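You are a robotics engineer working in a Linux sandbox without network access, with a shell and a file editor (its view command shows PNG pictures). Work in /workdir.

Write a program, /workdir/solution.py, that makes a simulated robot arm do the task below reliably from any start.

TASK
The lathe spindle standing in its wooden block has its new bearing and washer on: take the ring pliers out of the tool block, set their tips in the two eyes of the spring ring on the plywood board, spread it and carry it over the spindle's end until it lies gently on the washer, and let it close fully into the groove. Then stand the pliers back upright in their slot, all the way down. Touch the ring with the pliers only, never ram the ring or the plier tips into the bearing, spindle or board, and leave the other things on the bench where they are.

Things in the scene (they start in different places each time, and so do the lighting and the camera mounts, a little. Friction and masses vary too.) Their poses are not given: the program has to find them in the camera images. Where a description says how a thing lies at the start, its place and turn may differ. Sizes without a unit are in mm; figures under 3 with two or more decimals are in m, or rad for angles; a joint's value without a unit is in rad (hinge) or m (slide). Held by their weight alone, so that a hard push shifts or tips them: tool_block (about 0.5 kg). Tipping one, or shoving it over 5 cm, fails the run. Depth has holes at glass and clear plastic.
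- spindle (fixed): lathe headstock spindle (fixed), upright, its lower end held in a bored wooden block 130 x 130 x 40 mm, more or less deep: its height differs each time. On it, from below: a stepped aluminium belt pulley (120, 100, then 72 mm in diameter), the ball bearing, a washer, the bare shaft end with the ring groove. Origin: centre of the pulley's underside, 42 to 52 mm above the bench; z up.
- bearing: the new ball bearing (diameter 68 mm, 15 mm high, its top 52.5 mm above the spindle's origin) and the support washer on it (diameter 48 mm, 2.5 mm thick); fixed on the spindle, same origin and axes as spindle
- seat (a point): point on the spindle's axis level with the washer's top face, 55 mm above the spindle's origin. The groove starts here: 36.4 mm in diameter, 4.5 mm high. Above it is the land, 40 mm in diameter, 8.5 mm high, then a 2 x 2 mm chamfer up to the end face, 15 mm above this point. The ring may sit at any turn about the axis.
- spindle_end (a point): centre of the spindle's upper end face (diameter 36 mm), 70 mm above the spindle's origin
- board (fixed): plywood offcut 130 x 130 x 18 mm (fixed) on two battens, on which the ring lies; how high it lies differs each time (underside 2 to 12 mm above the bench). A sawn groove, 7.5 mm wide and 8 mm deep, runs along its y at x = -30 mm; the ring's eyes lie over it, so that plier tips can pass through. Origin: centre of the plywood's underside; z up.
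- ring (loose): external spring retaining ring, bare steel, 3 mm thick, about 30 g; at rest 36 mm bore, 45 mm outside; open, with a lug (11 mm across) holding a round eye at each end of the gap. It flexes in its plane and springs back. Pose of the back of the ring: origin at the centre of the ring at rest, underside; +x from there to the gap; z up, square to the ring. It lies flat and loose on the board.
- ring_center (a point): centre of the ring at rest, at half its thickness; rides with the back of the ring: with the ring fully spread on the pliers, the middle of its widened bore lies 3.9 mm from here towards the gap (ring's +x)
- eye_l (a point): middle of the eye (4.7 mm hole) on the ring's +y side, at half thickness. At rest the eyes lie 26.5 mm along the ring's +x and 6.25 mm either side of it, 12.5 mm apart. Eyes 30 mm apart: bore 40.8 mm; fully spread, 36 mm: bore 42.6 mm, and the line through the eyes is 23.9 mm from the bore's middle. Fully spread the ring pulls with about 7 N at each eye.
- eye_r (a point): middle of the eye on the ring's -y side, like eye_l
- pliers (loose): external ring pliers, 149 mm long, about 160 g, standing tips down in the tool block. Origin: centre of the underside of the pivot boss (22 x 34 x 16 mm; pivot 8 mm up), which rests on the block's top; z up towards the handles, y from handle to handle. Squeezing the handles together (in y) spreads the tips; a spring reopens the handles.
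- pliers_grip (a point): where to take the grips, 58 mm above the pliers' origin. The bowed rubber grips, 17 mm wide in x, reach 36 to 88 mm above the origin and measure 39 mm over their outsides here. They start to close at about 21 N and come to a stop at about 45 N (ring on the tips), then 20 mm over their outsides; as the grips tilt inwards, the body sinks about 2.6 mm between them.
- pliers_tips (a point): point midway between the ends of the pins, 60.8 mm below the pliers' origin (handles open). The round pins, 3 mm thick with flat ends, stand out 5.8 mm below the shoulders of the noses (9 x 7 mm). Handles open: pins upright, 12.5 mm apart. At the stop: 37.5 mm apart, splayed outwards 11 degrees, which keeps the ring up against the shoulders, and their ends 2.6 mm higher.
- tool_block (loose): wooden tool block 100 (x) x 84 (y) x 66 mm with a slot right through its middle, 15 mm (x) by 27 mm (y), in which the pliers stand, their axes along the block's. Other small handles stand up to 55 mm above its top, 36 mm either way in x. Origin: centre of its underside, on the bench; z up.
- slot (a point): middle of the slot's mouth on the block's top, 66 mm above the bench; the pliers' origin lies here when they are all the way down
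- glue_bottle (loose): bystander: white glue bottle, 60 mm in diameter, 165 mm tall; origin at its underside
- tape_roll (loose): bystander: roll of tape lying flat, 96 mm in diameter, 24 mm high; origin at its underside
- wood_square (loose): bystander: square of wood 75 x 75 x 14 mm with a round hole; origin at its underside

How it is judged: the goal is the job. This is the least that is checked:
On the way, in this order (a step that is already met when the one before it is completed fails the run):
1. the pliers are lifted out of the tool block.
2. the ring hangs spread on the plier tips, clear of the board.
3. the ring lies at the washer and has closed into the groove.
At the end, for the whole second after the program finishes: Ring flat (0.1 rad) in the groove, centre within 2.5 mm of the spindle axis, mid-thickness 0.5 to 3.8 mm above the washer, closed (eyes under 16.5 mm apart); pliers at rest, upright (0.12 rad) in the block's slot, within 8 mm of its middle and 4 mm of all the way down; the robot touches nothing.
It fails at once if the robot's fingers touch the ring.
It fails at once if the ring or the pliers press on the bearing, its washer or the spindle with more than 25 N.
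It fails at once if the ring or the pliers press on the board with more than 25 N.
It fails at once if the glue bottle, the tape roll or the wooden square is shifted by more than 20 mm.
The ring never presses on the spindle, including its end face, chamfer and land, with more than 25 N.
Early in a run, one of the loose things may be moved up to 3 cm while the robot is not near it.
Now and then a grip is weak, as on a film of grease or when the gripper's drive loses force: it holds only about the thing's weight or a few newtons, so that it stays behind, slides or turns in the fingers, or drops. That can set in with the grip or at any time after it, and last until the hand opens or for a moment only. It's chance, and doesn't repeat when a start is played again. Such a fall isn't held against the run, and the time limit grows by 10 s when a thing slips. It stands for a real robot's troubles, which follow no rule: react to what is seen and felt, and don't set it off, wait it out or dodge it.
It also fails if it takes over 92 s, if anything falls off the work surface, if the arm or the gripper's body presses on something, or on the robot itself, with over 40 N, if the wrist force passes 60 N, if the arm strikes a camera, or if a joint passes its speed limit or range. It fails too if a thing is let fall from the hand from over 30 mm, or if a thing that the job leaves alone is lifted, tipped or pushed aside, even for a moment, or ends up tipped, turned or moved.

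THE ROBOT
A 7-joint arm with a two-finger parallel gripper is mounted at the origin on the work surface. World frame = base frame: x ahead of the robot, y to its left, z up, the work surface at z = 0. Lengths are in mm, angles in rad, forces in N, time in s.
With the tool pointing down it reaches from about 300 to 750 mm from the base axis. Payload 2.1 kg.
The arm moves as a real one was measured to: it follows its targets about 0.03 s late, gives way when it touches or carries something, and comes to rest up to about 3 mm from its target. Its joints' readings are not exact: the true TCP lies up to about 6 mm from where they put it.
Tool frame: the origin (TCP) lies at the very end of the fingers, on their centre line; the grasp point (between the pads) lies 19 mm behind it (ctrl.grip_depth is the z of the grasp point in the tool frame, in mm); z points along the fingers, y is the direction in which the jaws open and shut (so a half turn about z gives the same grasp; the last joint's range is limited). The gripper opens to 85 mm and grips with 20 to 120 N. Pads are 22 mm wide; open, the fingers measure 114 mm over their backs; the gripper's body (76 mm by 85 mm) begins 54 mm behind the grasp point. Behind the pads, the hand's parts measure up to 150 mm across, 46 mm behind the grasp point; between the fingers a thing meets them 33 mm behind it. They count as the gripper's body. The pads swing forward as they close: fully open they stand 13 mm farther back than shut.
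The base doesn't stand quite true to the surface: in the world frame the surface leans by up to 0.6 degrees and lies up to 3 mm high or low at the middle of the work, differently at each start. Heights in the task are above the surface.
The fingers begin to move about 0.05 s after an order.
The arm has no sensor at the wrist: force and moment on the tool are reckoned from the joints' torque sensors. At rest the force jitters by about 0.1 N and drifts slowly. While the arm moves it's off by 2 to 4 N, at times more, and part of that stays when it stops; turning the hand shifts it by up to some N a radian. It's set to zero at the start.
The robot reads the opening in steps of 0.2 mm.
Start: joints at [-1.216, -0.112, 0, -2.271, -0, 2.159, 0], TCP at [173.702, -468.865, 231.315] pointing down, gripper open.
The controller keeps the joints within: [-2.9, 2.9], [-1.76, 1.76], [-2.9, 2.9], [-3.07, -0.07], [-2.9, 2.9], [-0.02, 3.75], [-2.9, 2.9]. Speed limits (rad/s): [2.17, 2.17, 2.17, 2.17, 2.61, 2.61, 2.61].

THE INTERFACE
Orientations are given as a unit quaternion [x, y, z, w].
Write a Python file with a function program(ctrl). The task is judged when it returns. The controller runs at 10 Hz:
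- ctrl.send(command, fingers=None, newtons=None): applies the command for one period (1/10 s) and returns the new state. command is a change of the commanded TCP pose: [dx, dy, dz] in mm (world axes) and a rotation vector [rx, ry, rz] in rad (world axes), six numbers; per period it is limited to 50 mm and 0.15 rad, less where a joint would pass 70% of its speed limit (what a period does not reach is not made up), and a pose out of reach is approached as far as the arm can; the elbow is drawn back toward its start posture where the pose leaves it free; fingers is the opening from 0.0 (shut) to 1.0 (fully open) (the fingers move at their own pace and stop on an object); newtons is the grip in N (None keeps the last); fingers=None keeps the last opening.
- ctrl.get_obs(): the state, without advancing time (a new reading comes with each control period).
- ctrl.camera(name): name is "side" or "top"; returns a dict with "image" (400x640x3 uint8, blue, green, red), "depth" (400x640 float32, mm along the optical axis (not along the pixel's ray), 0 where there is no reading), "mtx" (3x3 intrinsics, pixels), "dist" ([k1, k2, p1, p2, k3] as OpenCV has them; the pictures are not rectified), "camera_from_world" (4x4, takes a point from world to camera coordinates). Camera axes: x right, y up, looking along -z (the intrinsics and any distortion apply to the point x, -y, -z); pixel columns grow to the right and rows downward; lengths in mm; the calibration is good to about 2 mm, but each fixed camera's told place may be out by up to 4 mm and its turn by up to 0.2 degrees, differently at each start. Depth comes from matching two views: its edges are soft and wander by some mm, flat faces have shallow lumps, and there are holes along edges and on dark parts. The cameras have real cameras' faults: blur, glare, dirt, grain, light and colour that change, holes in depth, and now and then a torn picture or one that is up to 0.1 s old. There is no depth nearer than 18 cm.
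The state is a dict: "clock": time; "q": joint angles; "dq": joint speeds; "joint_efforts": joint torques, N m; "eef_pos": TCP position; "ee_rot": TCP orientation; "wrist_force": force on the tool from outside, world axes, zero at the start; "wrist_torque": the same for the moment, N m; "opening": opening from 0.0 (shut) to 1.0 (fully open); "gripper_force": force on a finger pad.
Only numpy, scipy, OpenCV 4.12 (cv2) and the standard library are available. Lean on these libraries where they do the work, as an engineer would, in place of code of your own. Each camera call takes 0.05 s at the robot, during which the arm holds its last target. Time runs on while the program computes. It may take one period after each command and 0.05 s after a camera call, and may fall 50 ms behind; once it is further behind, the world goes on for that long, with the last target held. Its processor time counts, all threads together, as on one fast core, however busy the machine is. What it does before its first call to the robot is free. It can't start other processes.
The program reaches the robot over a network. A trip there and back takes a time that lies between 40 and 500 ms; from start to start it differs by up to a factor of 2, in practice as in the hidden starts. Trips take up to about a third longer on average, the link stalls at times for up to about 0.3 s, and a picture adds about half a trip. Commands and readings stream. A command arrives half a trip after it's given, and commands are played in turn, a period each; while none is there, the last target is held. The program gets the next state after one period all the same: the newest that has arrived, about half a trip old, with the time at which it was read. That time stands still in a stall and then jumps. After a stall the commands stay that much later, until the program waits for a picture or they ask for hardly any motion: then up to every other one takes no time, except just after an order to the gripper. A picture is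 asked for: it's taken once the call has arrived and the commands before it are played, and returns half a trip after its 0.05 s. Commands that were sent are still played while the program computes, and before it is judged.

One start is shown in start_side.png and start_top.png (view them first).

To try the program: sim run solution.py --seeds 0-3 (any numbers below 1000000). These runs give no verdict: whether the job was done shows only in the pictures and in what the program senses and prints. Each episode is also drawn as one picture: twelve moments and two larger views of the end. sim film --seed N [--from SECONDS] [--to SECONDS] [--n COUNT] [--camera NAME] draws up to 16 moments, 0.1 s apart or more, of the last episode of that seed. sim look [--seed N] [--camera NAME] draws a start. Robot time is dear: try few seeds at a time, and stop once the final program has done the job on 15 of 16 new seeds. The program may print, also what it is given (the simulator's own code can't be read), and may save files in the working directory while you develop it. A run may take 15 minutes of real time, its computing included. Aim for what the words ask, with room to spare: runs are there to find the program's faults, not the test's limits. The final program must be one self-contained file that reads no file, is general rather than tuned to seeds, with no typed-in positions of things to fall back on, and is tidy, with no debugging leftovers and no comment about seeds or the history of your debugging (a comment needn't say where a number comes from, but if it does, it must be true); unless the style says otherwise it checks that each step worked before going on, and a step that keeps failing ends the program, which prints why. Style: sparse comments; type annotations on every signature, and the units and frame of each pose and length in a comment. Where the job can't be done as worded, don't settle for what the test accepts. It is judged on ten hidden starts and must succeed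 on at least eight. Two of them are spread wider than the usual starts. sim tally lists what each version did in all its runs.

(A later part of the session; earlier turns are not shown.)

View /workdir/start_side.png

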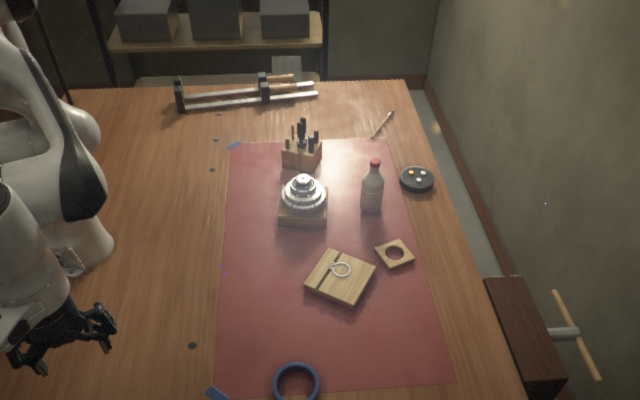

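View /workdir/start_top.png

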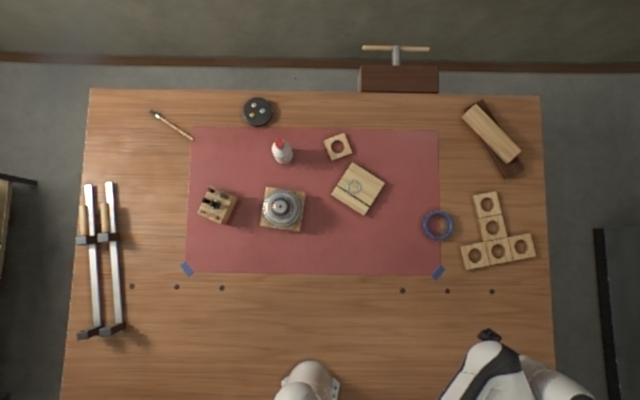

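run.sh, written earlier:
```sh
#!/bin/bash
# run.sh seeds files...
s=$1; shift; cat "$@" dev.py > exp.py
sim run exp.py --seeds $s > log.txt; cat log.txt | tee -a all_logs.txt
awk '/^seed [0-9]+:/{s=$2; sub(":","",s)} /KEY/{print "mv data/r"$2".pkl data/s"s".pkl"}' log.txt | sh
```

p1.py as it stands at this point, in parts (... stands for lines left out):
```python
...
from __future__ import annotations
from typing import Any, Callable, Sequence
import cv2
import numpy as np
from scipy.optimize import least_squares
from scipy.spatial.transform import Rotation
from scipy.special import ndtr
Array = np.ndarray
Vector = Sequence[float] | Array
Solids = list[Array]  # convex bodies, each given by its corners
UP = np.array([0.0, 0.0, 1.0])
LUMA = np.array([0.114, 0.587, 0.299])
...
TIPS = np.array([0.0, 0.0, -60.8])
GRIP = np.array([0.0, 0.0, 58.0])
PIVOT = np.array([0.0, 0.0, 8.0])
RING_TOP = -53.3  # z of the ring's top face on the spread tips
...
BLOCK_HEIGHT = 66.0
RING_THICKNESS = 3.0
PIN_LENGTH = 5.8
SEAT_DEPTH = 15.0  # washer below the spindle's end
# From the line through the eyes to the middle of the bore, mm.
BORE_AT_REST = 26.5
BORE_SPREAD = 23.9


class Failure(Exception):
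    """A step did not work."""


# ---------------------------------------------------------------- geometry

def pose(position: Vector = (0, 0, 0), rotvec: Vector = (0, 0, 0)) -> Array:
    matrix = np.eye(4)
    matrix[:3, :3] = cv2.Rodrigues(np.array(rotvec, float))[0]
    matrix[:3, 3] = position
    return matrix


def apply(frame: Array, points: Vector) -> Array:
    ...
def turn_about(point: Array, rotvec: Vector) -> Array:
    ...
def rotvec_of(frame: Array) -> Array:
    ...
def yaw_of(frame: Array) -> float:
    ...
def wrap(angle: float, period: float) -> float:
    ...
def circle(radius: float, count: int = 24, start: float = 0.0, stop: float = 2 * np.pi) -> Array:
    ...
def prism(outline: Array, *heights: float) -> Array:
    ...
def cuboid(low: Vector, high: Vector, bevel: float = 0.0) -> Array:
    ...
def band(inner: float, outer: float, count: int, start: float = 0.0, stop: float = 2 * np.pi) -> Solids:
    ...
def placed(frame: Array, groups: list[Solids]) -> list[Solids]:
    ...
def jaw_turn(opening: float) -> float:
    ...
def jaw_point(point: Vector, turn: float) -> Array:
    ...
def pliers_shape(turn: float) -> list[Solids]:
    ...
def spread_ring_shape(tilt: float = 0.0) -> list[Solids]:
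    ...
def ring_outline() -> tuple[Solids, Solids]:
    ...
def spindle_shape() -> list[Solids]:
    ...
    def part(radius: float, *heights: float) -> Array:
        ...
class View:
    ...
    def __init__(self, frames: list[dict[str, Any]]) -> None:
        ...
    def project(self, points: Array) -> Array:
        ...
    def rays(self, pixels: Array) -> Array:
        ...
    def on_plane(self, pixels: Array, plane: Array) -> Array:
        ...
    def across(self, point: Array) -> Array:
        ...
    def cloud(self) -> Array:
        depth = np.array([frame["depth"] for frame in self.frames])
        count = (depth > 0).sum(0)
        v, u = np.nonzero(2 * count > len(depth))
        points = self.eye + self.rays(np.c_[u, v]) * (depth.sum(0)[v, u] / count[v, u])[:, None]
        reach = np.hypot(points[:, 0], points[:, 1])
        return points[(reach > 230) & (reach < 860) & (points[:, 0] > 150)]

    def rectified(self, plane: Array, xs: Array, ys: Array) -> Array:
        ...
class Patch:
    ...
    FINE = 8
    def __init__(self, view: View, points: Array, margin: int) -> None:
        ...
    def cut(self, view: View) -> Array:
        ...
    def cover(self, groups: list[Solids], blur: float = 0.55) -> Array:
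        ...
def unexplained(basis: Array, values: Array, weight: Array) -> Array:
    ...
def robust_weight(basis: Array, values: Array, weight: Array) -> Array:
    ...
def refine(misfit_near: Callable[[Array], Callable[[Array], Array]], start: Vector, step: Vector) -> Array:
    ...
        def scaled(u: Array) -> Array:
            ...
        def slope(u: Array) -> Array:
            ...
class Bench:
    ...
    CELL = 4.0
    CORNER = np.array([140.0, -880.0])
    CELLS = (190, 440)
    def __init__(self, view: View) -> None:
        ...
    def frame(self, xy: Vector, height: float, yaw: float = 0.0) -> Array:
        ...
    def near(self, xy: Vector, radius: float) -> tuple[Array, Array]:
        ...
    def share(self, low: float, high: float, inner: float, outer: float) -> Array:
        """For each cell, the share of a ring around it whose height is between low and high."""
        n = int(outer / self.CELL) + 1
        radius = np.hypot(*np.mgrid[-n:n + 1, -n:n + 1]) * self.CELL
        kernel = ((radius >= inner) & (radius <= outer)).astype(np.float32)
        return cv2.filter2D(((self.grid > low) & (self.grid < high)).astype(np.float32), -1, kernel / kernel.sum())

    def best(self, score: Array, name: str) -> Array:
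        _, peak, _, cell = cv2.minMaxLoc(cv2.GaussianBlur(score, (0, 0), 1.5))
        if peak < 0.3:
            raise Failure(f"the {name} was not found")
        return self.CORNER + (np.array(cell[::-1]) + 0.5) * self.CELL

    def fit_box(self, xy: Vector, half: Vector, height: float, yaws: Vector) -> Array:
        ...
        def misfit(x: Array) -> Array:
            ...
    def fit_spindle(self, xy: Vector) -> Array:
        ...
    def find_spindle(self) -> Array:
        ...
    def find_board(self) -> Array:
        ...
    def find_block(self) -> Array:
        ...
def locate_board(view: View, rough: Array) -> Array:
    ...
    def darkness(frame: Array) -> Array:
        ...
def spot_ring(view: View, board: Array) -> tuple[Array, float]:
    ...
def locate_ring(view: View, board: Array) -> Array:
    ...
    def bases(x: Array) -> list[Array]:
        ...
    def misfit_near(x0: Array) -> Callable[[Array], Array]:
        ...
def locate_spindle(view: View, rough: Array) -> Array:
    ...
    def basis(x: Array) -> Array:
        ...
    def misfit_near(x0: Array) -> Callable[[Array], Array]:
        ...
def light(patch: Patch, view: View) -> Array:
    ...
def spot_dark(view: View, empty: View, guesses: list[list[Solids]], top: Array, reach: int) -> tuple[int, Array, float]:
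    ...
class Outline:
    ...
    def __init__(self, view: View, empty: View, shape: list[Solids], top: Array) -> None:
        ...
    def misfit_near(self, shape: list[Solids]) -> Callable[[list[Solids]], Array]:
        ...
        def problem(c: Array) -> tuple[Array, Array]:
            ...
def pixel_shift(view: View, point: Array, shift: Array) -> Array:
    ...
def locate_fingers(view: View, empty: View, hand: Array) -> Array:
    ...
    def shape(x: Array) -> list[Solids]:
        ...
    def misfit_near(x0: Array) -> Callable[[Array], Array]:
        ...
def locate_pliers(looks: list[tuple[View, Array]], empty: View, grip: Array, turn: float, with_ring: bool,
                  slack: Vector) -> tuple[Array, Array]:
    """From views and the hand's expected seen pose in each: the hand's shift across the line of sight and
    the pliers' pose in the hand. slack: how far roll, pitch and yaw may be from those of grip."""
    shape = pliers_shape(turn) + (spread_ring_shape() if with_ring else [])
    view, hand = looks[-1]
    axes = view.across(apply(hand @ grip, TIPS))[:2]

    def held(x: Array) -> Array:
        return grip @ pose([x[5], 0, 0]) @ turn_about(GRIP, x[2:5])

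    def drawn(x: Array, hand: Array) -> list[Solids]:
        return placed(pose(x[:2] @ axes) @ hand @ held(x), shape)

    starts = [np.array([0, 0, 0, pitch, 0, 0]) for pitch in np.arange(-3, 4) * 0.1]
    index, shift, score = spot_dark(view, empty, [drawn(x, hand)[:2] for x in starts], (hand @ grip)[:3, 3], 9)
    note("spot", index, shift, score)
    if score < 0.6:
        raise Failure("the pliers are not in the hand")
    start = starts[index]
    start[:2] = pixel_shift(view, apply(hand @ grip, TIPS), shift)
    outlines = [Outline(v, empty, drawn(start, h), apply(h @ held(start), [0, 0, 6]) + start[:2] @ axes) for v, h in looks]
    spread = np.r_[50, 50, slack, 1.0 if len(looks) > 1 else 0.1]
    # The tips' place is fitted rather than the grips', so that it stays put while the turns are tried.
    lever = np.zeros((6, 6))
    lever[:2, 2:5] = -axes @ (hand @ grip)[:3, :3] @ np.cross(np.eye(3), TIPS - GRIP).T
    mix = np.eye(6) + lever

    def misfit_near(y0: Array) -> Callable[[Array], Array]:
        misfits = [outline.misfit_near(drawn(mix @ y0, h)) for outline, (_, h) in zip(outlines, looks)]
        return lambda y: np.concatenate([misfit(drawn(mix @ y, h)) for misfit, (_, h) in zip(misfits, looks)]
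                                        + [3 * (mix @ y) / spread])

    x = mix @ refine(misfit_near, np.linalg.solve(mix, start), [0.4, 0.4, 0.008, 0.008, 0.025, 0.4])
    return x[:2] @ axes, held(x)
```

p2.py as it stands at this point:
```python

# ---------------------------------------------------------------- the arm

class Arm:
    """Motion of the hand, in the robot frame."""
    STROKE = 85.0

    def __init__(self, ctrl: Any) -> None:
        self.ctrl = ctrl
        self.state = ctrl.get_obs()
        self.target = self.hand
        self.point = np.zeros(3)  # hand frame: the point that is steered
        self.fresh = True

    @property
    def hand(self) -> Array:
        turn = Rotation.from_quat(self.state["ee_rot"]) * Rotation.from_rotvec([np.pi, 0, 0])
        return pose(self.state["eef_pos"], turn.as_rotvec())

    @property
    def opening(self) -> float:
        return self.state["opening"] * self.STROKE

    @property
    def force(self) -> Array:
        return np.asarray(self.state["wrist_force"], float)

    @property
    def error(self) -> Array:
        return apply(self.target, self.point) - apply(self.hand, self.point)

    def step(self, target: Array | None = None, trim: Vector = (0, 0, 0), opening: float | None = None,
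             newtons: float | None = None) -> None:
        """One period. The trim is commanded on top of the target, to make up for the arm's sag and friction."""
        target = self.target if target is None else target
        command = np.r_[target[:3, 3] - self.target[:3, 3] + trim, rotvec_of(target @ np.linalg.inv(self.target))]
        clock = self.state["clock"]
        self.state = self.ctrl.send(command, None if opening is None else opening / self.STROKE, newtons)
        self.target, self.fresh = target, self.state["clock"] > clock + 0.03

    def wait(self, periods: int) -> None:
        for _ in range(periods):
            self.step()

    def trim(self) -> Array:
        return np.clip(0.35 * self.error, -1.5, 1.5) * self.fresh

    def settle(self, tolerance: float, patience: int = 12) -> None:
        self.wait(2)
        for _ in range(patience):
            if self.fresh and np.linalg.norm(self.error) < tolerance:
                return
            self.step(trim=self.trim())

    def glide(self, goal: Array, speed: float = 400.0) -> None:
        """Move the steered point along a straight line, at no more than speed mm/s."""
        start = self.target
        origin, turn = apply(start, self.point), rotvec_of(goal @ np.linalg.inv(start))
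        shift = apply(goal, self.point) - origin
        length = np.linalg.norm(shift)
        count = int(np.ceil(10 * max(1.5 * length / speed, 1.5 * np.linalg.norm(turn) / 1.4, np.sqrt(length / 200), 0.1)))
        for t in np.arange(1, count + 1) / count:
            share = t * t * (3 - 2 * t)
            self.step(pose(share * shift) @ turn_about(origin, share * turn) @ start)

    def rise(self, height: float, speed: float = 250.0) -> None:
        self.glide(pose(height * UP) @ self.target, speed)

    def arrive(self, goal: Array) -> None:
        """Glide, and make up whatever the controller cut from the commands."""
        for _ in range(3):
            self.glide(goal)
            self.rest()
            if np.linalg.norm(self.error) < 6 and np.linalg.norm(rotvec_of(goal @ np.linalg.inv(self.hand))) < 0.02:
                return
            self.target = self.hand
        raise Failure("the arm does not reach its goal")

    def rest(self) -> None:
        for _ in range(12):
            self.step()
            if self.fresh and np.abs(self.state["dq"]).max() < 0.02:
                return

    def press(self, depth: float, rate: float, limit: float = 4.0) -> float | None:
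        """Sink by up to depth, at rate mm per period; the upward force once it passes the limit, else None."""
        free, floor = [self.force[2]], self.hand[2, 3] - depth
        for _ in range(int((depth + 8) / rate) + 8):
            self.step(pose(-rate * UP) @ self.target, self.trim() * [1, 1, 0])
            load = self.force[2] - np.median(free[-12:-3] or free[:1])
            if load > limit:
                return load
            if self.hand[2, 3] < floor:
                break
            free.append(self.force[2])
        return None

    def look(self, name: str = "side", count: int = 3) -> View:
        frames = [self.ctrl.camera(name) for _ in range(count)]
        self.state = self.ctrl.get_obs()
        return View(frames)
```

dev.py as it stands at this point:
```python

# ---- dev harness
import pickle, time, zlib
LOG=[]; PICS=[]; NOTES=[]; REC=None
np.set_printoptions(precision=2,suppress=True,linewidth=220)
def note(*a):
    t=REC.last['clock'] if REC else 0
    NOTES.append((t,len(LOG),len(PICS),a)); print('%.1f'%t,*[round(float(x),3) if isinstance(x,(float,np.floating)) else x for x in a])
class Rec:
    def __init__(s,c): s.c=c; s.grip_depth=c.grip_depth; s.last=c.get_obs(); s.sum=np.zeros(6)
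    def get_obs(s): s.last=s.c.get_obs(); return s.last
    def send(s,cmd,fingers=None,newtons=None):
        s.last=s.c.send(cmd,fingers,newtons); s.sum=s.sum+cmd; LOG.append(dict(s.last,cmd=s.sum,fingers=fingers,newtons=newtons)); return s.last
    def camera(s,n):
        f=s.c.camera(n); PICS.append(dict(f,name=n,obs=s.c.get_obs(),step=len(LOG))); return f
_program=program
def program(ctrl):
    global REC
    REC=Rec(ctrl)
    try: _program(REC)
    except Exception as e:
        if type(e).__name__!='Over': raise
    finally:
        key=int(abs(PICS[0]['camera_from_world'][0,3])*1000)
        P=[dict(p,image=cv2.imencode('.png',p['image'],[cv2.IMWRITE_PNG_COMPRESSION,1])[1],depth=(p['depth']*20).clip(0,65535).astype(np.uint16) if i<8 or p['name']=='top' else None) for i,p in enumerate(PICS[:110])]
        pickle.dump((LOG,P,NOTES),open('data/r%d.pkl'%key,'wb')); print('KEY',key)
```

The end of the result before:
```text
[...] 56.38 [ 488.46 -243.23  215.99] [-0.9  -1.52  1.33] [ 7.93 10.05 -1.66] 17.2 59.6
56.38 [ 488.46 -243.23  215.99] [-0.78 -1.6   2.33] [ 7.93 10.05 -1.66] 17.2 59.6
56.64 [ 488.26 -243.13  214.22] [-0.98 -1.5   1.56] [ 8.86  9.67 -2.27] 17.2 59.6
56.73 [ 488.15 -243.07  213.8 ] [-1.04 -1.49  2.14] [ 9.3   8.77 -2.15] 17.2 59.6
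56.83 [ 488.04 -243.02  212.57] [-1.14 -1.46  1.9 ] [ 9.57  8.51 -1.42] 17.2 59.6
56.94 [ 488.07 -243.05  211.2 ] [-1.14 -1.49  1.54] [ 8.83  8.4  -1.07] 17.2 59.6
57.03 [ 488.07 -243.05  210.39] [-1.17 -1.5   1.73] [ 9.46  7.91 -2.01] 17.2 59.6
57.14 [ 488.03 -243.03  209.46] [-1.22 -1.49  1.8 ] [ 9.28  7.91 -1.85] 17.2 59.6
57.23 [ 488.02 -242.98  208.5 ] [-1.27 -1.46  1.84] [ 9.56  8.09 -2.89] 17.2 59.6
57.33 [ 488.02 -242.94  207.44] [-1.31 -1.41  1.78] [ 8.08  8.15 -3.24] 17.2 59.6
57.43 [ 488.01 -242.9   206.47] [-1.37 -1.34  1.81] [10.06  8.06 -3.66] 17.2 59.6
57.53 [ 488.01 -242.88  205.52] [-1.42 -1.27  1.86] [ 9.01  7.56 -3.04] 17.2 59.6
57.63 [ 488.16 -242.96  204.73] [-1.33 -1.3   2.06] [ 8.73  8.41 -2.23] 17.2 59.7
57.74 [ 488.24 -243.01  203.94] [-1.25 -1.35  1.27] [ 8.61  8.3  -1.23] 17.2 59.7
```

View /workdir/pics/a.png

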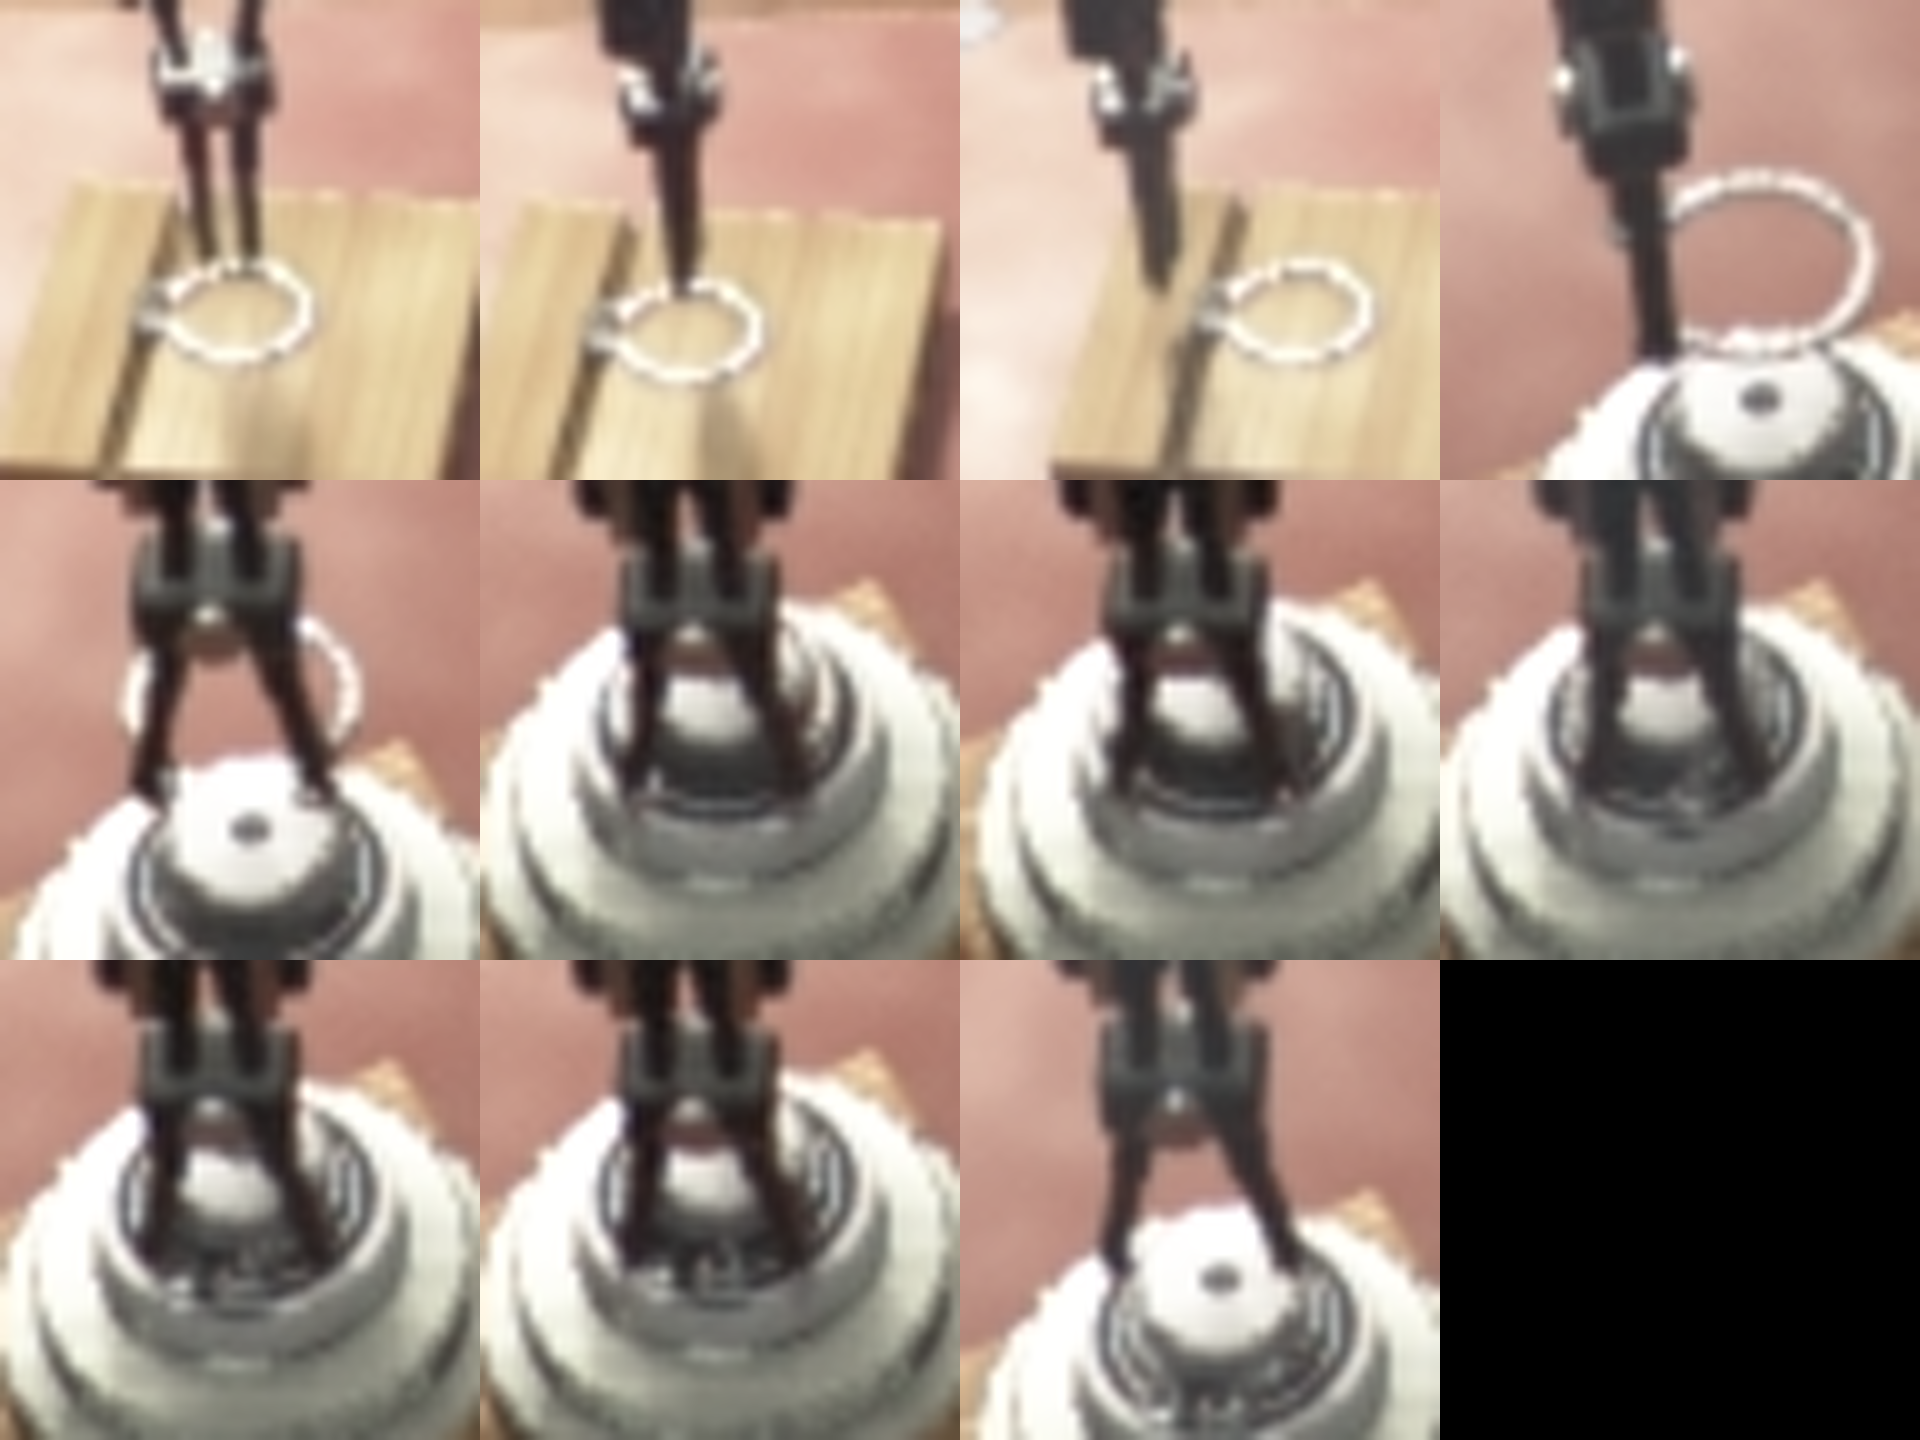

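```bash
cd /workdir; cat > e4.py <<'E'

def program(ctrl):
    a=Arm(ctrl); a.look('top',1); a.point=np.array([0,0,-100.])
    V=[(.35,0,0),(.2,0,0),(.35,.6,0),(.25,0,.6),(.25,0,1.2),(.4,0,1.2),(.25,0,2.)]
    for c in ([480,230,230],[640,-200,230],[400,-330,230]):
        g=pose(c); a.arrive(g)
        for ki,kp,d in V:
            a.glide(pose([-10,6,4])@g); a.glide(g); a.wait(1); E=[]; last=np.zeros(3)
            for i in range(20):
                e=a.error*[1,1,0]
                extra=kp*e+d*(-1)**i*np.array([.7,.7,0]) if 0 else kp*e+d*(-1)**i*np.cross(UP,np.array(c)/np.hypot(*c[:2]))
                a.step(pose(-.6*UP)@a.target,ki*e*a.fresh+extra-last); last=extra; E.append(np.hypot(*a.error[:2]))
            a.step(trim=-last); a.glide(g)
            print((ki,kp,d),np.array(E[1::2]),'%.2f'%np.mean(E[8:]))
E
./run.sh 3 p1.py p2.py e4.py
```

```text
seed 3: ran (76.14 s)
  peaks (forces smoothed over 0.04 s; joint_speed as a share of its limit): {'wrist_N': 2.17, 'joint_speed': 0.39}
  printed:
    (0.35, 0, 0) [1.25 0.48 0.13 0.03 0.   0.   0.01 0.01 0.01 0.  ] 0.01
    (0.2, 0, 0) [0.71 0.72 0.17 0.18 0.14 0.06 0.03 0.01 0.   0.  ] 0.05
    (0.35, 0.6, 0) [1.24 1.38 0.96 0.61 0.38 0.31 0.2  0.29 0.29 0.14] 0.28
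    (0.25, 0, 0.6) [0.63 0.6  0.09 0.13 0.09 0.03 0.02 0.04 0.06 0.07] 0.08
    (0.25, 0, 1.2) [0.65 0.72 0.25 0.26 0.22 0.2  0.19 0.18 0.18 0.19] 0.20
    (0.4, 0, 1.2) [0.73 0.86 0.22 0.38 0.34 0.19 0.26 0.21 0.21 0.21] 0.25
    (0.25, 0, 2.0) [0.62 0.95 0.6  0.56 0.51 0.48 0.47 0.47 0.48 0.45] 0.47
    (0.35, 0, 0) [2.02 1.4  0.47 0.97 0.98 0.69 0.17 0.13 0.4  0.35] 0.48
    (0.2, 0, 0) [2.04 1.36 0.12 0.39 0.55 0.69 0.46 0.18 0.06 0.01] 0.34
    (0.35, 0.6, 0) [2.14 0.39 1.98 0.61 0.89 0.42 0.04 0.09 0.27 0.32] 0.36
    (0.25, 0, 0.6) [1.76 1.19 0.33 0.62 0.74 0.65 0.25 0.03 0.09 0.05] 0.34
    (0.25, 0, 1.2) [1.99 1.39 0.54 0.61 0.67 0.77 0.51 0.23 0.23 0.23] 0.46
    (0.4, 0, 1.2) [2.03 1.55 0.93 1.43 1.28 0.65 0.28 0.61 0.74 0.45] 0.72
    (0.25, 0, 2.0) [1.84 1.66 0.92 0.84 0.81 0.84 0.56 0.47 0.48 0.48] 0.62
    (0.35, 0, 0) [1.56 1.14 0.2  0.52 0.64 0.34 0.13 0.2  0.06 0.05] 0.25
    (0.2, 0, 0) [1.3  0.88 0.03 0.35 0.43 0.19 0.07 0.02 0.01 0.  ] 0.14
    (0.35, 0.6, 0) [1.5  0.94 1.29 0.66 0.19 0.19 0.04 0.02 0.11 0.04] 0.11
    (0.25, 0, 0.6) [1.36 0.98 0.06 0.38 0.54 0.25 0.06 0.06 0.05 0.04] 0.17
    (0.25, 0, 1.2) [1.41 1.01 0.05 0.39 0.56 0.32 0.2  0.2  0.19 0.19] 0.28
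    (0.4, 0, 1.2) [1.4  1.26 0.21 0.57 0.7  0.48 0.29 0.37 0.18 0.2 ] 0.37
    (0.25, 0, 2.0) [1.29 0.97 0.33 0.59 0.69 0.51 0.47 0.45 0.44 0.47] 0.51
    KEY 19850
seed 3 drawn, picture: /workdir/pics/film_14_3.png
1 run
```

```bash
cd /workdir; python3 - <<'E'
s=open('p1.py').read()
s=s.replace('''    """A step did not work."""
''','''    """A step did not work."""


class Slip(Failure):
    """The pliers have moved in the fingers, or left them."""
''')
s=s.replace('raise Failure("the pliers are not in the hand")','raise Slip("the pliers are not seen in the hand")')
s=s.replace("return points[(reach > 230) & (reach < 860) & (points[:, 0] > 150)]","return points[(reach > 230) & (reach < 860) & (points[:, 0] > 150) & (points[:, 2] < 180)]")
open('p1.py','w').write(s)
E
cat > p2.py <<'E'

# ---------------------------------------------------------------- the arm

class Arm:
    """Motion of the hand, in the robot frame."""
    STROKE = 85.0

    def __init__(self, ctrl: Any) -> None:
        self.ctrl = ctrl
        self.state = ctrl.get_obs()
        self.target = self.hand
        self.point = np.zeros(3)  # the point that is steered, hand frame
        self.fresh = True  # the last period brought a new reading
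        self.held: tuple[float, float] | None = None  # opening and pad force of the grip that is watched

    @property
    def hand(self) -> Array:
        turn = Rotation.from_quat(self.state["ee_rot"]) * Rotation.from_rotvec([np.pi, 0, 0])
        return pose(self.state["eef_pos"], turn.as_rotvec())

    @property
    def opening(self) -> float:
        return self.state["opening"] * self.STROKE

    @property
    def squeeze(self) -> float:
        return self.state["gripper_force"]

    @property
    def lift_force(self) -> float:
        return float(self.state["wrist_force"][2])

    @property
    def error(self) -> Array:
        return apply(self.target, self.point) - apply(self.hand, self.point)

    def step(self, target: Array | None = None, trim: Vector = (0, 0, 0), opening: float | None = None,
             newtons: float | None = None) -> None:
        """One period. The trim is commanded on top of the target, against the arm's sag and friction."""
        target = self.target if target is None else target
        command = np.r_[target[:3, 3] - self.target[:3, 3] + trim, rotvec_of(target @ np.linalg.inv(self.target))]
        clock = self.state["clock"]
        self.state = self.ctrl.send(command, None if opening is None else opening / self.STROKE, newtons)
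        self.target, self.fresh = target, self.state["clock"] > clock + 0.03
        if self.held and (abs(self.opening - self.held[0]) > 1.0 or self.squeeze < 0.5 * self.held[1]):
            self.held = None
            raise Slip(f"the grip changed to {self.opening:.1f} mm and {self.squeeze:.0f} N")

    def wait(self, periods: int) -> None:
        """Hold the target for some fresh readings."""
        for _ in range(periods + 8):
            self.step()
            periods -= self.fresh
            if periods <= 0:
                return

    def rest(self) -> None:
        """Stop in free air, and take the pose reached as the target."""
        self.wait(1)
        for _ in range(12):
            self.step()
            if self.fresh and np.abs(self.state["dq"]).max() < 0.02:
                break
        self.target = self.hand

    def set_fingers(self, opening: float, newtons: float) -> None:
        self.held = None
        self.step(opening=opening, newtons=newtons)
        self.wait(1)
        for _ in range(15):
            before = self.opening
            self.wait(1)
            if abs(self.opening - before) < 0.3:
                return

    def watch_grip(self) -> None:
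        self.held = (self.opening, self.squeeze)

    def glide(self, goal: Array, speed: float = 400.0) -> None:
        """Move the steered point along a straight line, at no more than speed mm/s."""
        start = self.target
        origin, turn = apply(start, self.point), rotvec_of(goal @ np.linalg.inv(start))
        shift = apply(goal, self.point) - origin
        length = np.linalg.norm(shift)
        seconds = max(1.5 * length / speed, 1.5 * np.linalg.norm(turn) / 1.4, np.sqrt(length / 200), 0.1)
        for t in np.linspace(0, 1, int(np.ceil(10 * seconds)) + 1)[1:]:
            share = t * t * (3 - 2 * t)
            self.step(pose(share * shift) @ turn_about(origin, share * turn) @ start)

    def rise(self, height: float, speed: float = 100.0) -> None:
        self.glide(pose(height * UP) @ self.target, speed)

    def arrive(self, goal: Array, speed: float = 400.0) -> None:
        """Glide and stop, making up whatever the controller cut from the commands."""
        for _ in range(3):
            self.glide(goal, speed)
            self.rest()
            miss = np.linalg.inv(goal) @ self.hand
            if np.linalg.norm(miss[:3, 3]) < 6 and np.linalg.norm(rotvec_of(miss)) < 0.03:
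                return
        raise Failure("the arm does not reach its goal")

    def travel(self, goal: Array, height: float) -> None:
        """Go up, across and down, with the steered point at least at the height while it crosses."""
        def raised(frame: Array) -> Array:
            return pose(max(height - apply(frame, self.point)[2], 0) * UP) @ frame

        if np.hypot(*(apply(goal, self.point) - apply(self.target, self.point))[:2]) > 40:
            if apply(self.target, self.point)[2] < height - 6:
                self.arrive(raised(self.target), 250)
            if apply(goal, self.point)[2] < height - 6:
                self.arrive(raised(goal))
        self.arrive(goal, 250 if apply(goal, self.point)[2] < height - 6 else 400)

    def press(self, depth: float, rate: float, limit: float = 4.0, steer: float = np.inf) -> float:
        """Sink by up to depth, at rate mm per period, holding the line for the first steer mm.
        Gives the upward force once it passes the limit, or 0 if nothing was met."""
        self.wait(2)
        free, start = [self.lift_force], self.hand[2, 3]
        for _ in range(int((depth + 8) / rate) + 8):
            sunk = start - self.hand[2, 3]
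            if sunk > depth:
                break
            trim = np.clip(0.2 * self.error, -1, 1) * [1, 1, 0] * (self.fresh and sunk < steer)
            self.step(pose(-rate * self.fresh * UP) @ self.target, trim)
            load = self.lift_force - np.median(free)
            if load > limit:
                return load
            if load < 1.5:
                free.append(self.lift_force)
        return 0.0

    def look(self, name: str = "side") -> tuple[View, Array]:
        """A view, and the hand's pose while it was taken."""
        frames = [self.ctrl.camera(name), self.ctrl.camera(name)]
        self.state = self.ctrl.get_obs()
        return View(frames + [self.ctrl.camera(name)]), self.hand


# ---------------------------------------------------------------- the job

class Job:
    CLEAR = 190.0  # height at which the tips pass over everything on the bench, mm
    GRASP = pose([0, 0, -39.0])  # the pliers in the hand as they are meant to be taken
    SINK = 4.1  # how far the pliers' body moves out of the hand when squeezed to the stop, mm
    GIVE = 0.1  # of the grip under a push on the tips, mm/N
    AROUND = 58.0  # opening that clears the grips, mm
    RELAXED = 37.4  # opening that holds the pliers with the tips together, mm

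    def __init__(self, ctrl: Any) -> None:
        self.arm = Arm(ctrl)
        self.grip = self.GRASP  # pose of the pliers, hand frame
        self.offset = np.zeros(3)  # seen frame minus robot frame, near the hand
        self.holding = self.loaded = self.fitted = False
        self.survey()

    def survey(self) -> None:
        """Find the things; the poses are in the seen frame."""
        above, self.empty = Bench(self.arm.look("top")[0]), self.arm.look()[0]
        self.bench = Bench(self.empty)
        spindle, board, block = above.find_spindle(), above.find_board(), above.find_block()
        self.end = locate_spindle(self.empty, self.bench.frame(self.bench.fit_spindle(spindle), spindle[2]))
        box = self.bench.fit_box(board, (65, 65), board[3], [board[2]])
        self.board = locate_board(self.empty, self.bench.frame(box, box[3], board[2]))
        self.eyes = locate_ring(self.empty, self.board)
        self.slot = self.find_slot(self.empty, above.frame(block, BLOCK_HEIGHT, block[2]))
        self.offset = (self.slot - above.frame(block, BLOCK_HEIGHT))[:3, 3] / 2
        self.block_offset, self.home = self.offset, pose(-self.offset) @ self.slot  # home: the slot, robot frame
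        note("survey end", self.end[:3, 3], "eyes", self.eyes[:3, 3], (np.linalg.inv(self.board) @ self.eyes)[:2, 3], yaw_of(self.board), yaw_of(self.eyes), "slot", self.slot[:3, 3], yaw_of(self.slot), self.offset)

    def find_slot(self, view: View, last: Array) -> Array:
        """Pose of the slot, seen frame, up to some cm from where it last was."""
        bench, yaw = Bench(view), yaw_of(last)
        xy = bench.best(bench.share(58, 75, 0, 42) * bench.within(last[:2, 3], 50), "tool block")
        box = bench.fit_box(xy, (50, 42), BLOCK_HEIGHT, yaw + np.arange(-0.5, 0.6, 0.1))
        smear = 1.2 * view.across(last[:3, 3])[2]  # depth draws the block out along the line of sight
        return self.bench.frame(box[:2] - smear[:2], BLOCK_HEIGHT, box[2])

    # ---- where the pliers are

    def hand_for(self, frame: Array, point: Vector = TIPS) -> Array:
        """Hand pose, robot frame, that lines the pliers up with a seen pose and puts a point of theirs on it."""
        return pose(-self.offset) @ frame @ pose(-np.asarray(point)) @ np.linalg.inv(self.grip)

    def pliers_in(self, frame: Array, point: Vector = TIPS) -> Array:
        """Where a point of the pliers is now, relative to a seen pose."""
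        return apply(np.linalg.inv(frame) @ pose(self.offset) @ self.arm.hand @ self.grip, point)

    def set_grip(self, grip: Array) -> None:
        self.grip, self.arm.point = grip, apply(grip, TIPS)

    def sight(self, looks: list[tuple[View, Array]], slack: Vector) -> None:
        """Correct the offset and the pliers' pose in the hand from pictures."""
        shift, grip = locate_pliers([(view, pose(self.offset) @ hand) for view, hand in looks], self.empty, self.grip,
                                    jaw_turn(self.arm.opening), self.loaded, slack)
        up = self.empty.across(apply(looks[-1][1] @ grip, TIPS))[1]
        slide = shift @ up / up[2]
        if abs(slide) > 9:  # more than the camera can be out
            grip, shift = grip @ pose(slide * UP), shift - (shift @ up) * up
        self.offset = self.offset + shift
        self.set_grip(grip)
        note("sight", rotvec_of(grip) * 100, self.arm.point, "shift", shift, "off", self.offset)

    def gauge(self, place: Array) -> View:
        """Bring the tips to a seen pose, and measure the pliers there from two sides."""
        swing = -1.3 if np.arctan2(place[1, 3], place[0, 3]) - yaw_of(self.hand_for(place)) < 0.9 else 1.3
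        self.arm.travel(self.hand_for(place @ pose(rotvec=swing * UP)), self.CLEAR)
        first = self.arm.look()
        self.arm.arrive(self.hand_for(place))
        second = self.arm.look()
        self.sight([first, second], [0.05, 0.1, 0.04])
        return second[0]

    def sound(self, surface: Array, point: Vector) -> None:
        """Touch a surface gently with a point of the pliers: the camera leaves their distance open."""
        self.arm.glide(self.hand_for(surface @ pose(13 * UP), point), 150)
        load = self.arm.press(26, 1.0)
        if not load:
            raise Slip("the tips did not meet the surface")
        height = self.pliers_in(surface, point)[2] + self.GIVE * load
        along = self.empty.across(surface[:3, 3])[2]
        self.offset = self.offset - along * height / along[2]
        note("sound", height, load, self.offset)
        self.arm.rise(13)

    # ---- the steps

    def take_pliers(self) -> None:
        arm = self.arm
        arm.point = np.zeros(3)
        arm.step(opening=0, newtons=20)
        arm.travel(pose(-self.offset) @ self.slot @ pose(150 * UP), self.CLEAR)
        view, hand = arm.look()
        self.slot = self.find_slot(view, self.slot)
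        self.offset = self.block_offset = self.offset + locate_fingers(view, self.empty, pose(self.offset) @ hand)
        self.grip = self.GRASP
        note("take", self.slot[:3, 3], yaw_of(self.slot), self.offset)
        arm.step(opening=self.AROUND)
        arm.arrive(self.hand_for(self.slot @ pose(105 * UP), np.zeros(3)))
        arm.glide(self.hand_for(self.slot @ pose(12 * UP), np.zeros(3)), 200)
        if arm.press(self.pliers_in(self.slot, np.zeros(3))[2] * 0 + 10.5, 1.2, 8):
            arm.rise(100)
            raise Failure("the hand met something above the pliers")
        arm.set_fingers(0, 20)
        self.holding, self.taken = True, arm.hand
        note("held", arm.opening, arm.squeeze, self.pliers_in(self.slot, np.zeros(3)))
        if not (36 < arm.opening < 42 and arm.squeeze > 15):
            raise Slip(f"the grip is {arm.opening:.1f} mm and {arm.squeeze:.0f} N")
        self.set_grip(self.GRASP)
        arm.watch_grip()
        arm.rise(70, 150)
        arm.arrive(pose((self.CLEAR - apply(arm.target, arm.point)[2]) * UP) @ arm.target, 250)

    def pick_ring(self) -> None:
        arm = self.arm
        view = self.gauge(self.eyes @ pose([-22, 5, 42]))
        self.home = pose(apply(self.taken @ self.grip, np.zeros(3)) - self.slot[:3, 3]) @ self.slot
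        again = locate_ring(view, self.board)
        note("ring again", (np.linalg.inv(self.eyes) @ again)[:2, 3], yaw_of(again) - yaw_of(self.eyes))
        if np.linalg.norm(apply(np.linalg.inv(self.eyes) @ again, [BORE_AT_REST, 0, 0]) - [BORE_AT_REST, 0, 0]) > 2:
            self.eyes = again
        self.sound(self.eyes @ pose([BORE_AT_REST, 0, 0]), TIPS)
        arm.arrive(self.hand_for(self.eyes @ pose([-13, 0, 13])))
        self.sight([arm.look()], [0.003, 0.01, 0.005])
        height = 13.0
        for x, y in [(0, 0), (0, 1.2), (0, -1.2), (0.9, 0.5), (-0.9, -0.5), (0.9, -0.9), (-0.9, 0.9), (0, 2.4), (0, -2.4)]:
            arm.glide(self.hand_for(self.eyes @ pose([x, y, height])))
            load = arm.press(height + 5, 0.7)
            tips = self.pliers_in(self.eyes) + self.GIVE * load * UP
            note("probe", x, y, tips, load)
            if tips[2] < 1.2:
                break
            arm.rise(6)
            height = 9.0
        else:
            raise Failure("the tips do not find the eyes")
        arm.held = None
        arm.step(opening=self.RELAXED)
        curve = []
        for opening in np.arange(35, 14, -2.0):
            arm.step(pose(0.35 * UP * (opening > 20)) @ arm.target, opening=opening, newtons=60)
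            curve.append((arm.opening, arm.squeeze))
        arm.wait(2)
        note("spread", np.array(curve).T, arm.opening, arm.squeeze)
        self.loaded = True
        self.set_grip(self.grip @ pose(-self.SINK * UP))
        arm.watch_grip()
        arm.rise(15, 50)

    def fit_ring(self) -> None:
        arm = self.arm
        bore = np.array([BORE_SPREAD, 0, RING_TOP - RING_THICKNESS])  # pliers frame
        self.gauge(self.end @ pose([-BORE_SPREAD / 2, 0, 50]))
        self.sound(self.end @ pose([10, 0, 0]), jaw_point([0, 4.75, TIPS[2]], jaw_turn(0)))
        for x, y in [(0.5, 0), (0.5, 2.5), (0.5, -2.5), (3, 0), (-2, 0)]:
            arm.glide(self.hand_for(self.end @ pose([x, y, 10]), bore))
            load = arm.press(10 + SEAT_DEPTH + 4, 0.9, 6, steer=9)
            place = self.pliers_in(self.end, bore) + self.GIVE * load * UP
            note("lower", x, y, place, load)
            if place[2] < -8:
                break
            arm.rise(10, 50)
        arm.held = None
        curve = []
        outwards = -self.end[:3, 0]
        openings = np.linspace(19, self.RELAXED, 12)
        for opening in openings:
            arm.step(pose((2.8 * outwards - 1.0 * UP) / len(openings)) @ arm.target, opening=opening)
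            curve.append((arm.opening, arm.squeeze, arm.lift_force))
        arm.wait(3)
        self.set_grip(self.grip @ pose(self.SINK * UP))
        note("release", np.array(curve).T, arm.opening, arm.squeeze, self.pliers_in(self.end))
        self.loaded, self.fitted = False, True
        arm.step(opening=0, newtons=20)
        arm.watch_grip()
        arm.rise(12, 25)

    def stow_pliers(self) -> None:
        arm = self.arm
        self.offset = self.block_offset
        view = self.gauge(self.slot @ pose(125 * UP))
        slot = self.find_slot(view, self.slot)
        note("slot again", (slot - self.slot)[:3, 3], yaw_of(slot) - yaw_of(self.slot), "seen-home", (pose(-self.offset) @ self.slot - self.home)[:3, 3])
        mouth = pose(self.offset) @ self.home
        for x, y in [(0, 0), (0, 3), (0, -3), (3, 0), (-3, 0)]:
            arm.arrive(self.hand_for(mouth @ pose([x, y, 14])), 250)
            load = arm.press(14 + 10, 1.5) or arm.press(62, 2.5, 6, steer=0)
            place = self.pliers_in(mouth, np.zeros(3)) + self.GIVE * load * UP
            note("stow", x, y, place, load)
            if place[2] < 8:
                break
        arm.rise(2.5)
        arm.set_fingers(self.AROUND, 20)
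        self.holding = False
        arm.arrive(pose(110 * UP) @ arm.target, 200)
        arm.look()

    def run(self) -> None:
        self.take_pliers()
        self.pick_ring()
        self.fit_ring()
        self.stow_pliers()


def program(ctrl: Any) -> None:
    try:
        Job(ctrl).run()
    except Failure as failure:
        print(f"Stopped: {failure}")
E
python3 - <<'E'
s=open('/workdir/p1.py').read()
s=s.replace('''    def best(self''','''    def within(self, xy: Array, radius: float) -> Array:
        cells = self.CORNER + (np.indices(self.CELLS).transpose(1, 2, 0) + 0.5) * self.CELL
        return np.linalg.norm(cells - xy, axis=2) < radius

    def best(self''')
open('/workdir/p1.py','w').write(s)
s=open('/workdir/dev.py').read()
s=s.replace("    try: _program(REC)\n","""    try:
        _program(REC); note('END')
        if REC.last['clock']<80:
            a=Arm(REC); a.rise(40); a.glide(pose([250,-430,300],[0,0,-1.])); a.wait(1); a.look(); a.look('top')
""")
open('/workdir/dev.py','w').write(s)
E
./run.sh 1-3 p1.py p2.py
```

```text
seed 1: ran (64.71 s, 1.83 s of it while the program computed)
  peaks (forces smoothed over 0.04 s; joint_speed as a share of its limit): {'wrist_N': 9.28, 'joint_speed': 0.7}
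  printed:
    0.6 survey end [614.77  -7.95 117.09] eyes [567.84 257.29  25.78] [-31.13 -15.63] -0.132 -0.098 slot [ 637.11 -183.85   66.07] 0.044 [ 2.66 -3.55 -0.52]
    4.8 spot fingers [-1. -2.] 0.946
    4.8 take [ 636.97 -183.85   66.07] 0.041 [ 0.33 -0.5   1.99]
    9.1 held 38.054 21.735 [ 0.44 -0.42  0.05]
    19.0 spot 3 [-1.  0.] 0.948
    19.0 sight [-2.14  0.38  3.16] [ -0.76  -2.54 -99.77] shift [-2.88 -0.33 -0.48] off [-2.55 -0.83  1.51]
    19.0 ring again [ 0.07 -0.15] 0.016
    21.6 sound 2.329 5.139 [-2.39  1.97 -0.82]
    22.8 spot 3 [0. 0.] 0.962
    22.8 sight [-2.17  0.55  3.37] [ -0.95  -2.59 -99.77] shift [0.11 0.25 0.31] off [-2.29  2.22 -0.51]
    26.3 probe 0 0 [ 0.72  0.2  -2.49] 4.246
    27.7 spread [[37.17 35.41 32.99 31.02 29.7  27.72 25.3  23.32 21.34 19.58 17.6 ]
     [24.8  24.63 28.1  29.87 30.33 32.82 37.38 40.9  44.6  48.79 58.27]] 17.597 58.526
    35.9 spot 3 [0. 0.] 0.853
    35.9 sight [-2.62  0.92 -1.44] [  -2.05   -3.21 -103.85] shift [2.11 0.42 0.65] off [-0.18  2.65  0.14]
    38.9 sound -2.699 5.295 [-0.48 -0.12  2.84]
    43.5 lower 0.5 0 [  1.4   -0.03 -14.84] 6.506
    45.0 release [[17.6  19.14 20.9  22.44 24.2  25.74 27.5  29.26 30.8  32.55 34.09 35.85]
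     [59.2  45.5  42.71 37.93 34.99 32.58 31.05 29.4  27.63 26.34 25.18 24.07]
     [ 5.95  5.74  7.13  8.03  9.27  9.62  8.86  7.83  8.02  7.02  5.48  4.48]] 37.394 22.798 [-23.87  -0.55 -17.95]
    51.7 spot 3 [ 0. -1.] 0.958
    51.7 sight [-2.75  1.82 -2.47] [ -2.61  -3.25 -99.74] shift [0.25 1.28 1.19] off [0.58 0.78 3.18]
    51.7 slot again [ 0.61 -0.93 -0.  ] -0.004 seen-home [-0.22  0.39 -1.26]
    57.4 stow 0 0 [ 1.8  -0.67  0.61] 7.618
    59.4 END
    KEY 11147
seed 2: ran (70.06 s, 1.87 s of it while the program computed)
  peaks (forces smoothed over 0.04 s; joint_speed as a share of its limit): {'wrist_N': 9.87, 'joint_speed': 0.7}
  printed:
    0.7 survey end [ 463.22 -350.43  114.05] eyes [587.58  24.88  19.97] [-29.65  -5.57] -0.626 -0.631 slot [582.8  217.48  66.23] -0.333 [ 3.11  2.25 -2.74]
    5.7 spot fingers [ 0. -2.] 0.933
    5.7 take [581.97 217.    66.22] -0.341 [2.69 4.54 0.49]
    10.1 held 38.054 20.986 [ 0.39 -0.32 -0.12]
    18.9 spot 3 [-1. -1.] 0.922
    18.9 sight [-0.89  0.18  1.5 ] [ -1.39  -1.06 -99.8 ] shift [0.18 1.8  1.83] off [2.87 6.34 2.32]
    18.9 ring again [ 0.   -0.17] 0.014
    21.6 sound 2.27 5.331 [3.09 8.46 0.05]
    22.8 spot 3 [0. 0.] 0.943
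    22.8 sight [-0.96  0.53  1.48] [ -1.81  -1.15 -99.79] shift [ 0.2  -0.4  -0.38] off [ 3.29  8.06 -0.33]
    26.5 probe 0 0 [ 0.64  0.18 -3.03] 4.603
    27.9 spread [[38.05 35.85 34.09 31.89 29.92 27.94 26.18 23.98 22.22 20.46 18.48]
     [21.28 25.21 27.49 28.6  30.76 33.19 36.09 39.39 42.88 46.71 50.46]] 17.597 58.931
    36.6 spot 3 [1. 0.] 0.926
    36.6 sight [-2.21  1.35 -1.38] [  -3.59   -2.66 -103.86] shift [ 3.38 -0.3  -0.46] off [ 6.67  7.76 -0.78]
    40.1 sound -1.802 4.033 [6.76 6.63 1.02]
    44.6 lower 0.5 0 [  0.45  -0.78 -14.39] 6.015
    46.1 release [[18.04 19.8  21.56 22.44 24.2  25.74 27.5  29.26 30.8  31.45 32.55 34.09]
     [46.52 42.11 39.38 39.17 35.44 33.3  30.66 29.56 27.85 25.64 26.31 25.2 ]
     [ 4.17  5.57  5.6   5.84  6.69  6.8   6.49  6.01  5.77  3.19  5.47  5.08]] 37.394 22.919 [-25.15  -1.95 -17.35]
    54.9 spot 3 [ 0. -1.] 0.97
    54.9 sight [-1.9   1.67  2.06] [ -3.73  -2.24 -99.76] shift [0.25 1.22 1.71] off [2.94 5.75 2.2 ]
    54.9 slot again [-0.21  0.88  0.01] 0.016 seen-home [ 0.87 -0.73 -1.58]
    61.7 stow 0 0 [ 0.52 -0.41  0.43] 6.733
    63.7 END
    KEY 43873
seed 3: ran (64.12 s, 1.8 s of it while the program computed)
  peaks (forces smoothed over 0.04 s; joint_speed as a share of its limit): {'wrist_N': 10.06, 'joint_speed': 0.53}
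  printed:
    0.7 survey end [493.35  56.28 114.17] eyes [457.67 316.49  16.49] [-30.46   9.98] -0.476 -0.504 slot [ 548.09 -217.21   59.19] 0.014 [ 0.27  1.04 -3.2 ]
    4.5 spot fingers [ 1. -1.] 0.92
    4.5 take [ 547.72 -217.43   59.19] 0.016 [ 1.54  2.14 -2.12]
    8.9 held 38.054 21.259 [ 0.22 -0.33 -1.15]
    18.6 spot 3 [-1.  0.] 0.972
    18.6 sight [-1.16  0.4   1.69] [ -0.54  -1.39 -99.79] shift [-3.06 -0.38 -0.35] off [-1.52  1.76 -2.47]
    18.6 ring again [0.   0.56] -0.021
    21.3 sound 0.42 4.93 [-1.52  2.29 -2.89]
    22.6 spot 3 [0. 0.] 0.988
    22.6 sight [-1.21  0.48  1.74] [ -0.64  -1.45 -99.79] shift [ 0.01 -0.08 -0.1 ] off [-1.51  2.21 -2.99]
    26.1 probe 0 0 [-0.03  0.38 -2.59] 5.322
    27.5 spread [[37.39 35.41 33.65 31.67 29.7  27.72 25.74 23.76 22.   20.02 18.04]
     [22.37 24.74 26.12 28.09 30.25 32.74 35.44 38.94 43.21 47.22 50.97]] 17.597 59.222
    35.7 spot 3 [ 0. -1.] 0.9
    35.7 sight [-1.52  0.35  0.22] [  -1.2    -1.87 -103.88] shift [1.83 1.27 1.49] off [ 0.32  3.48 -1.5 ]
    38.6 sound -0.422 4.477 [ 0.31  3.01 -1.08]
    43.1 lower 0.5 0 [  1.08   0.06 -14.62] 7.106
    44.6 release [[17.6  19.14 20.9  22.44 24.2  25.74 27.5  29.26 30.8  32.55 34.09 35.85]
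     [59.51 47.38 43.58 39.   35.31 33.29 31.18 29.34 27.68 26.37 25.16 24.22]
     [ 5.3   7.28  7.41  7.54  8.56  7.86  7.71  7.67  7.84  7.53  5.87  5.66]] 37.394 23.139 [-23.72   0.27 -17.7 ]
    51.3 spot 3 [ 0. -2.] 0.909
    51.3 sight [-1.38  0.89 -2.45] [ -2.04  -1.62 -99.78] shift [0.27 2.4  2.11] off [ 1.81  4.54 -0.01]
    51.3 slot again [-0.08 -0.25 -0.  ] 0.0 seen-home [-0.22 -1.39 -0.96]
    57.1 stow 0 0 [ 0.49 -0.85  0.75] 8.644
    59.1 END
    KEY 19850
seed 1 drawn, picture: /workdir/pics/film_17_1.png
seed 2 drawn, picture: /workdir/pics/film_17_2.png
seed 3 drawn, picture: /workdir/pics/film_17_3.png
3 run
```

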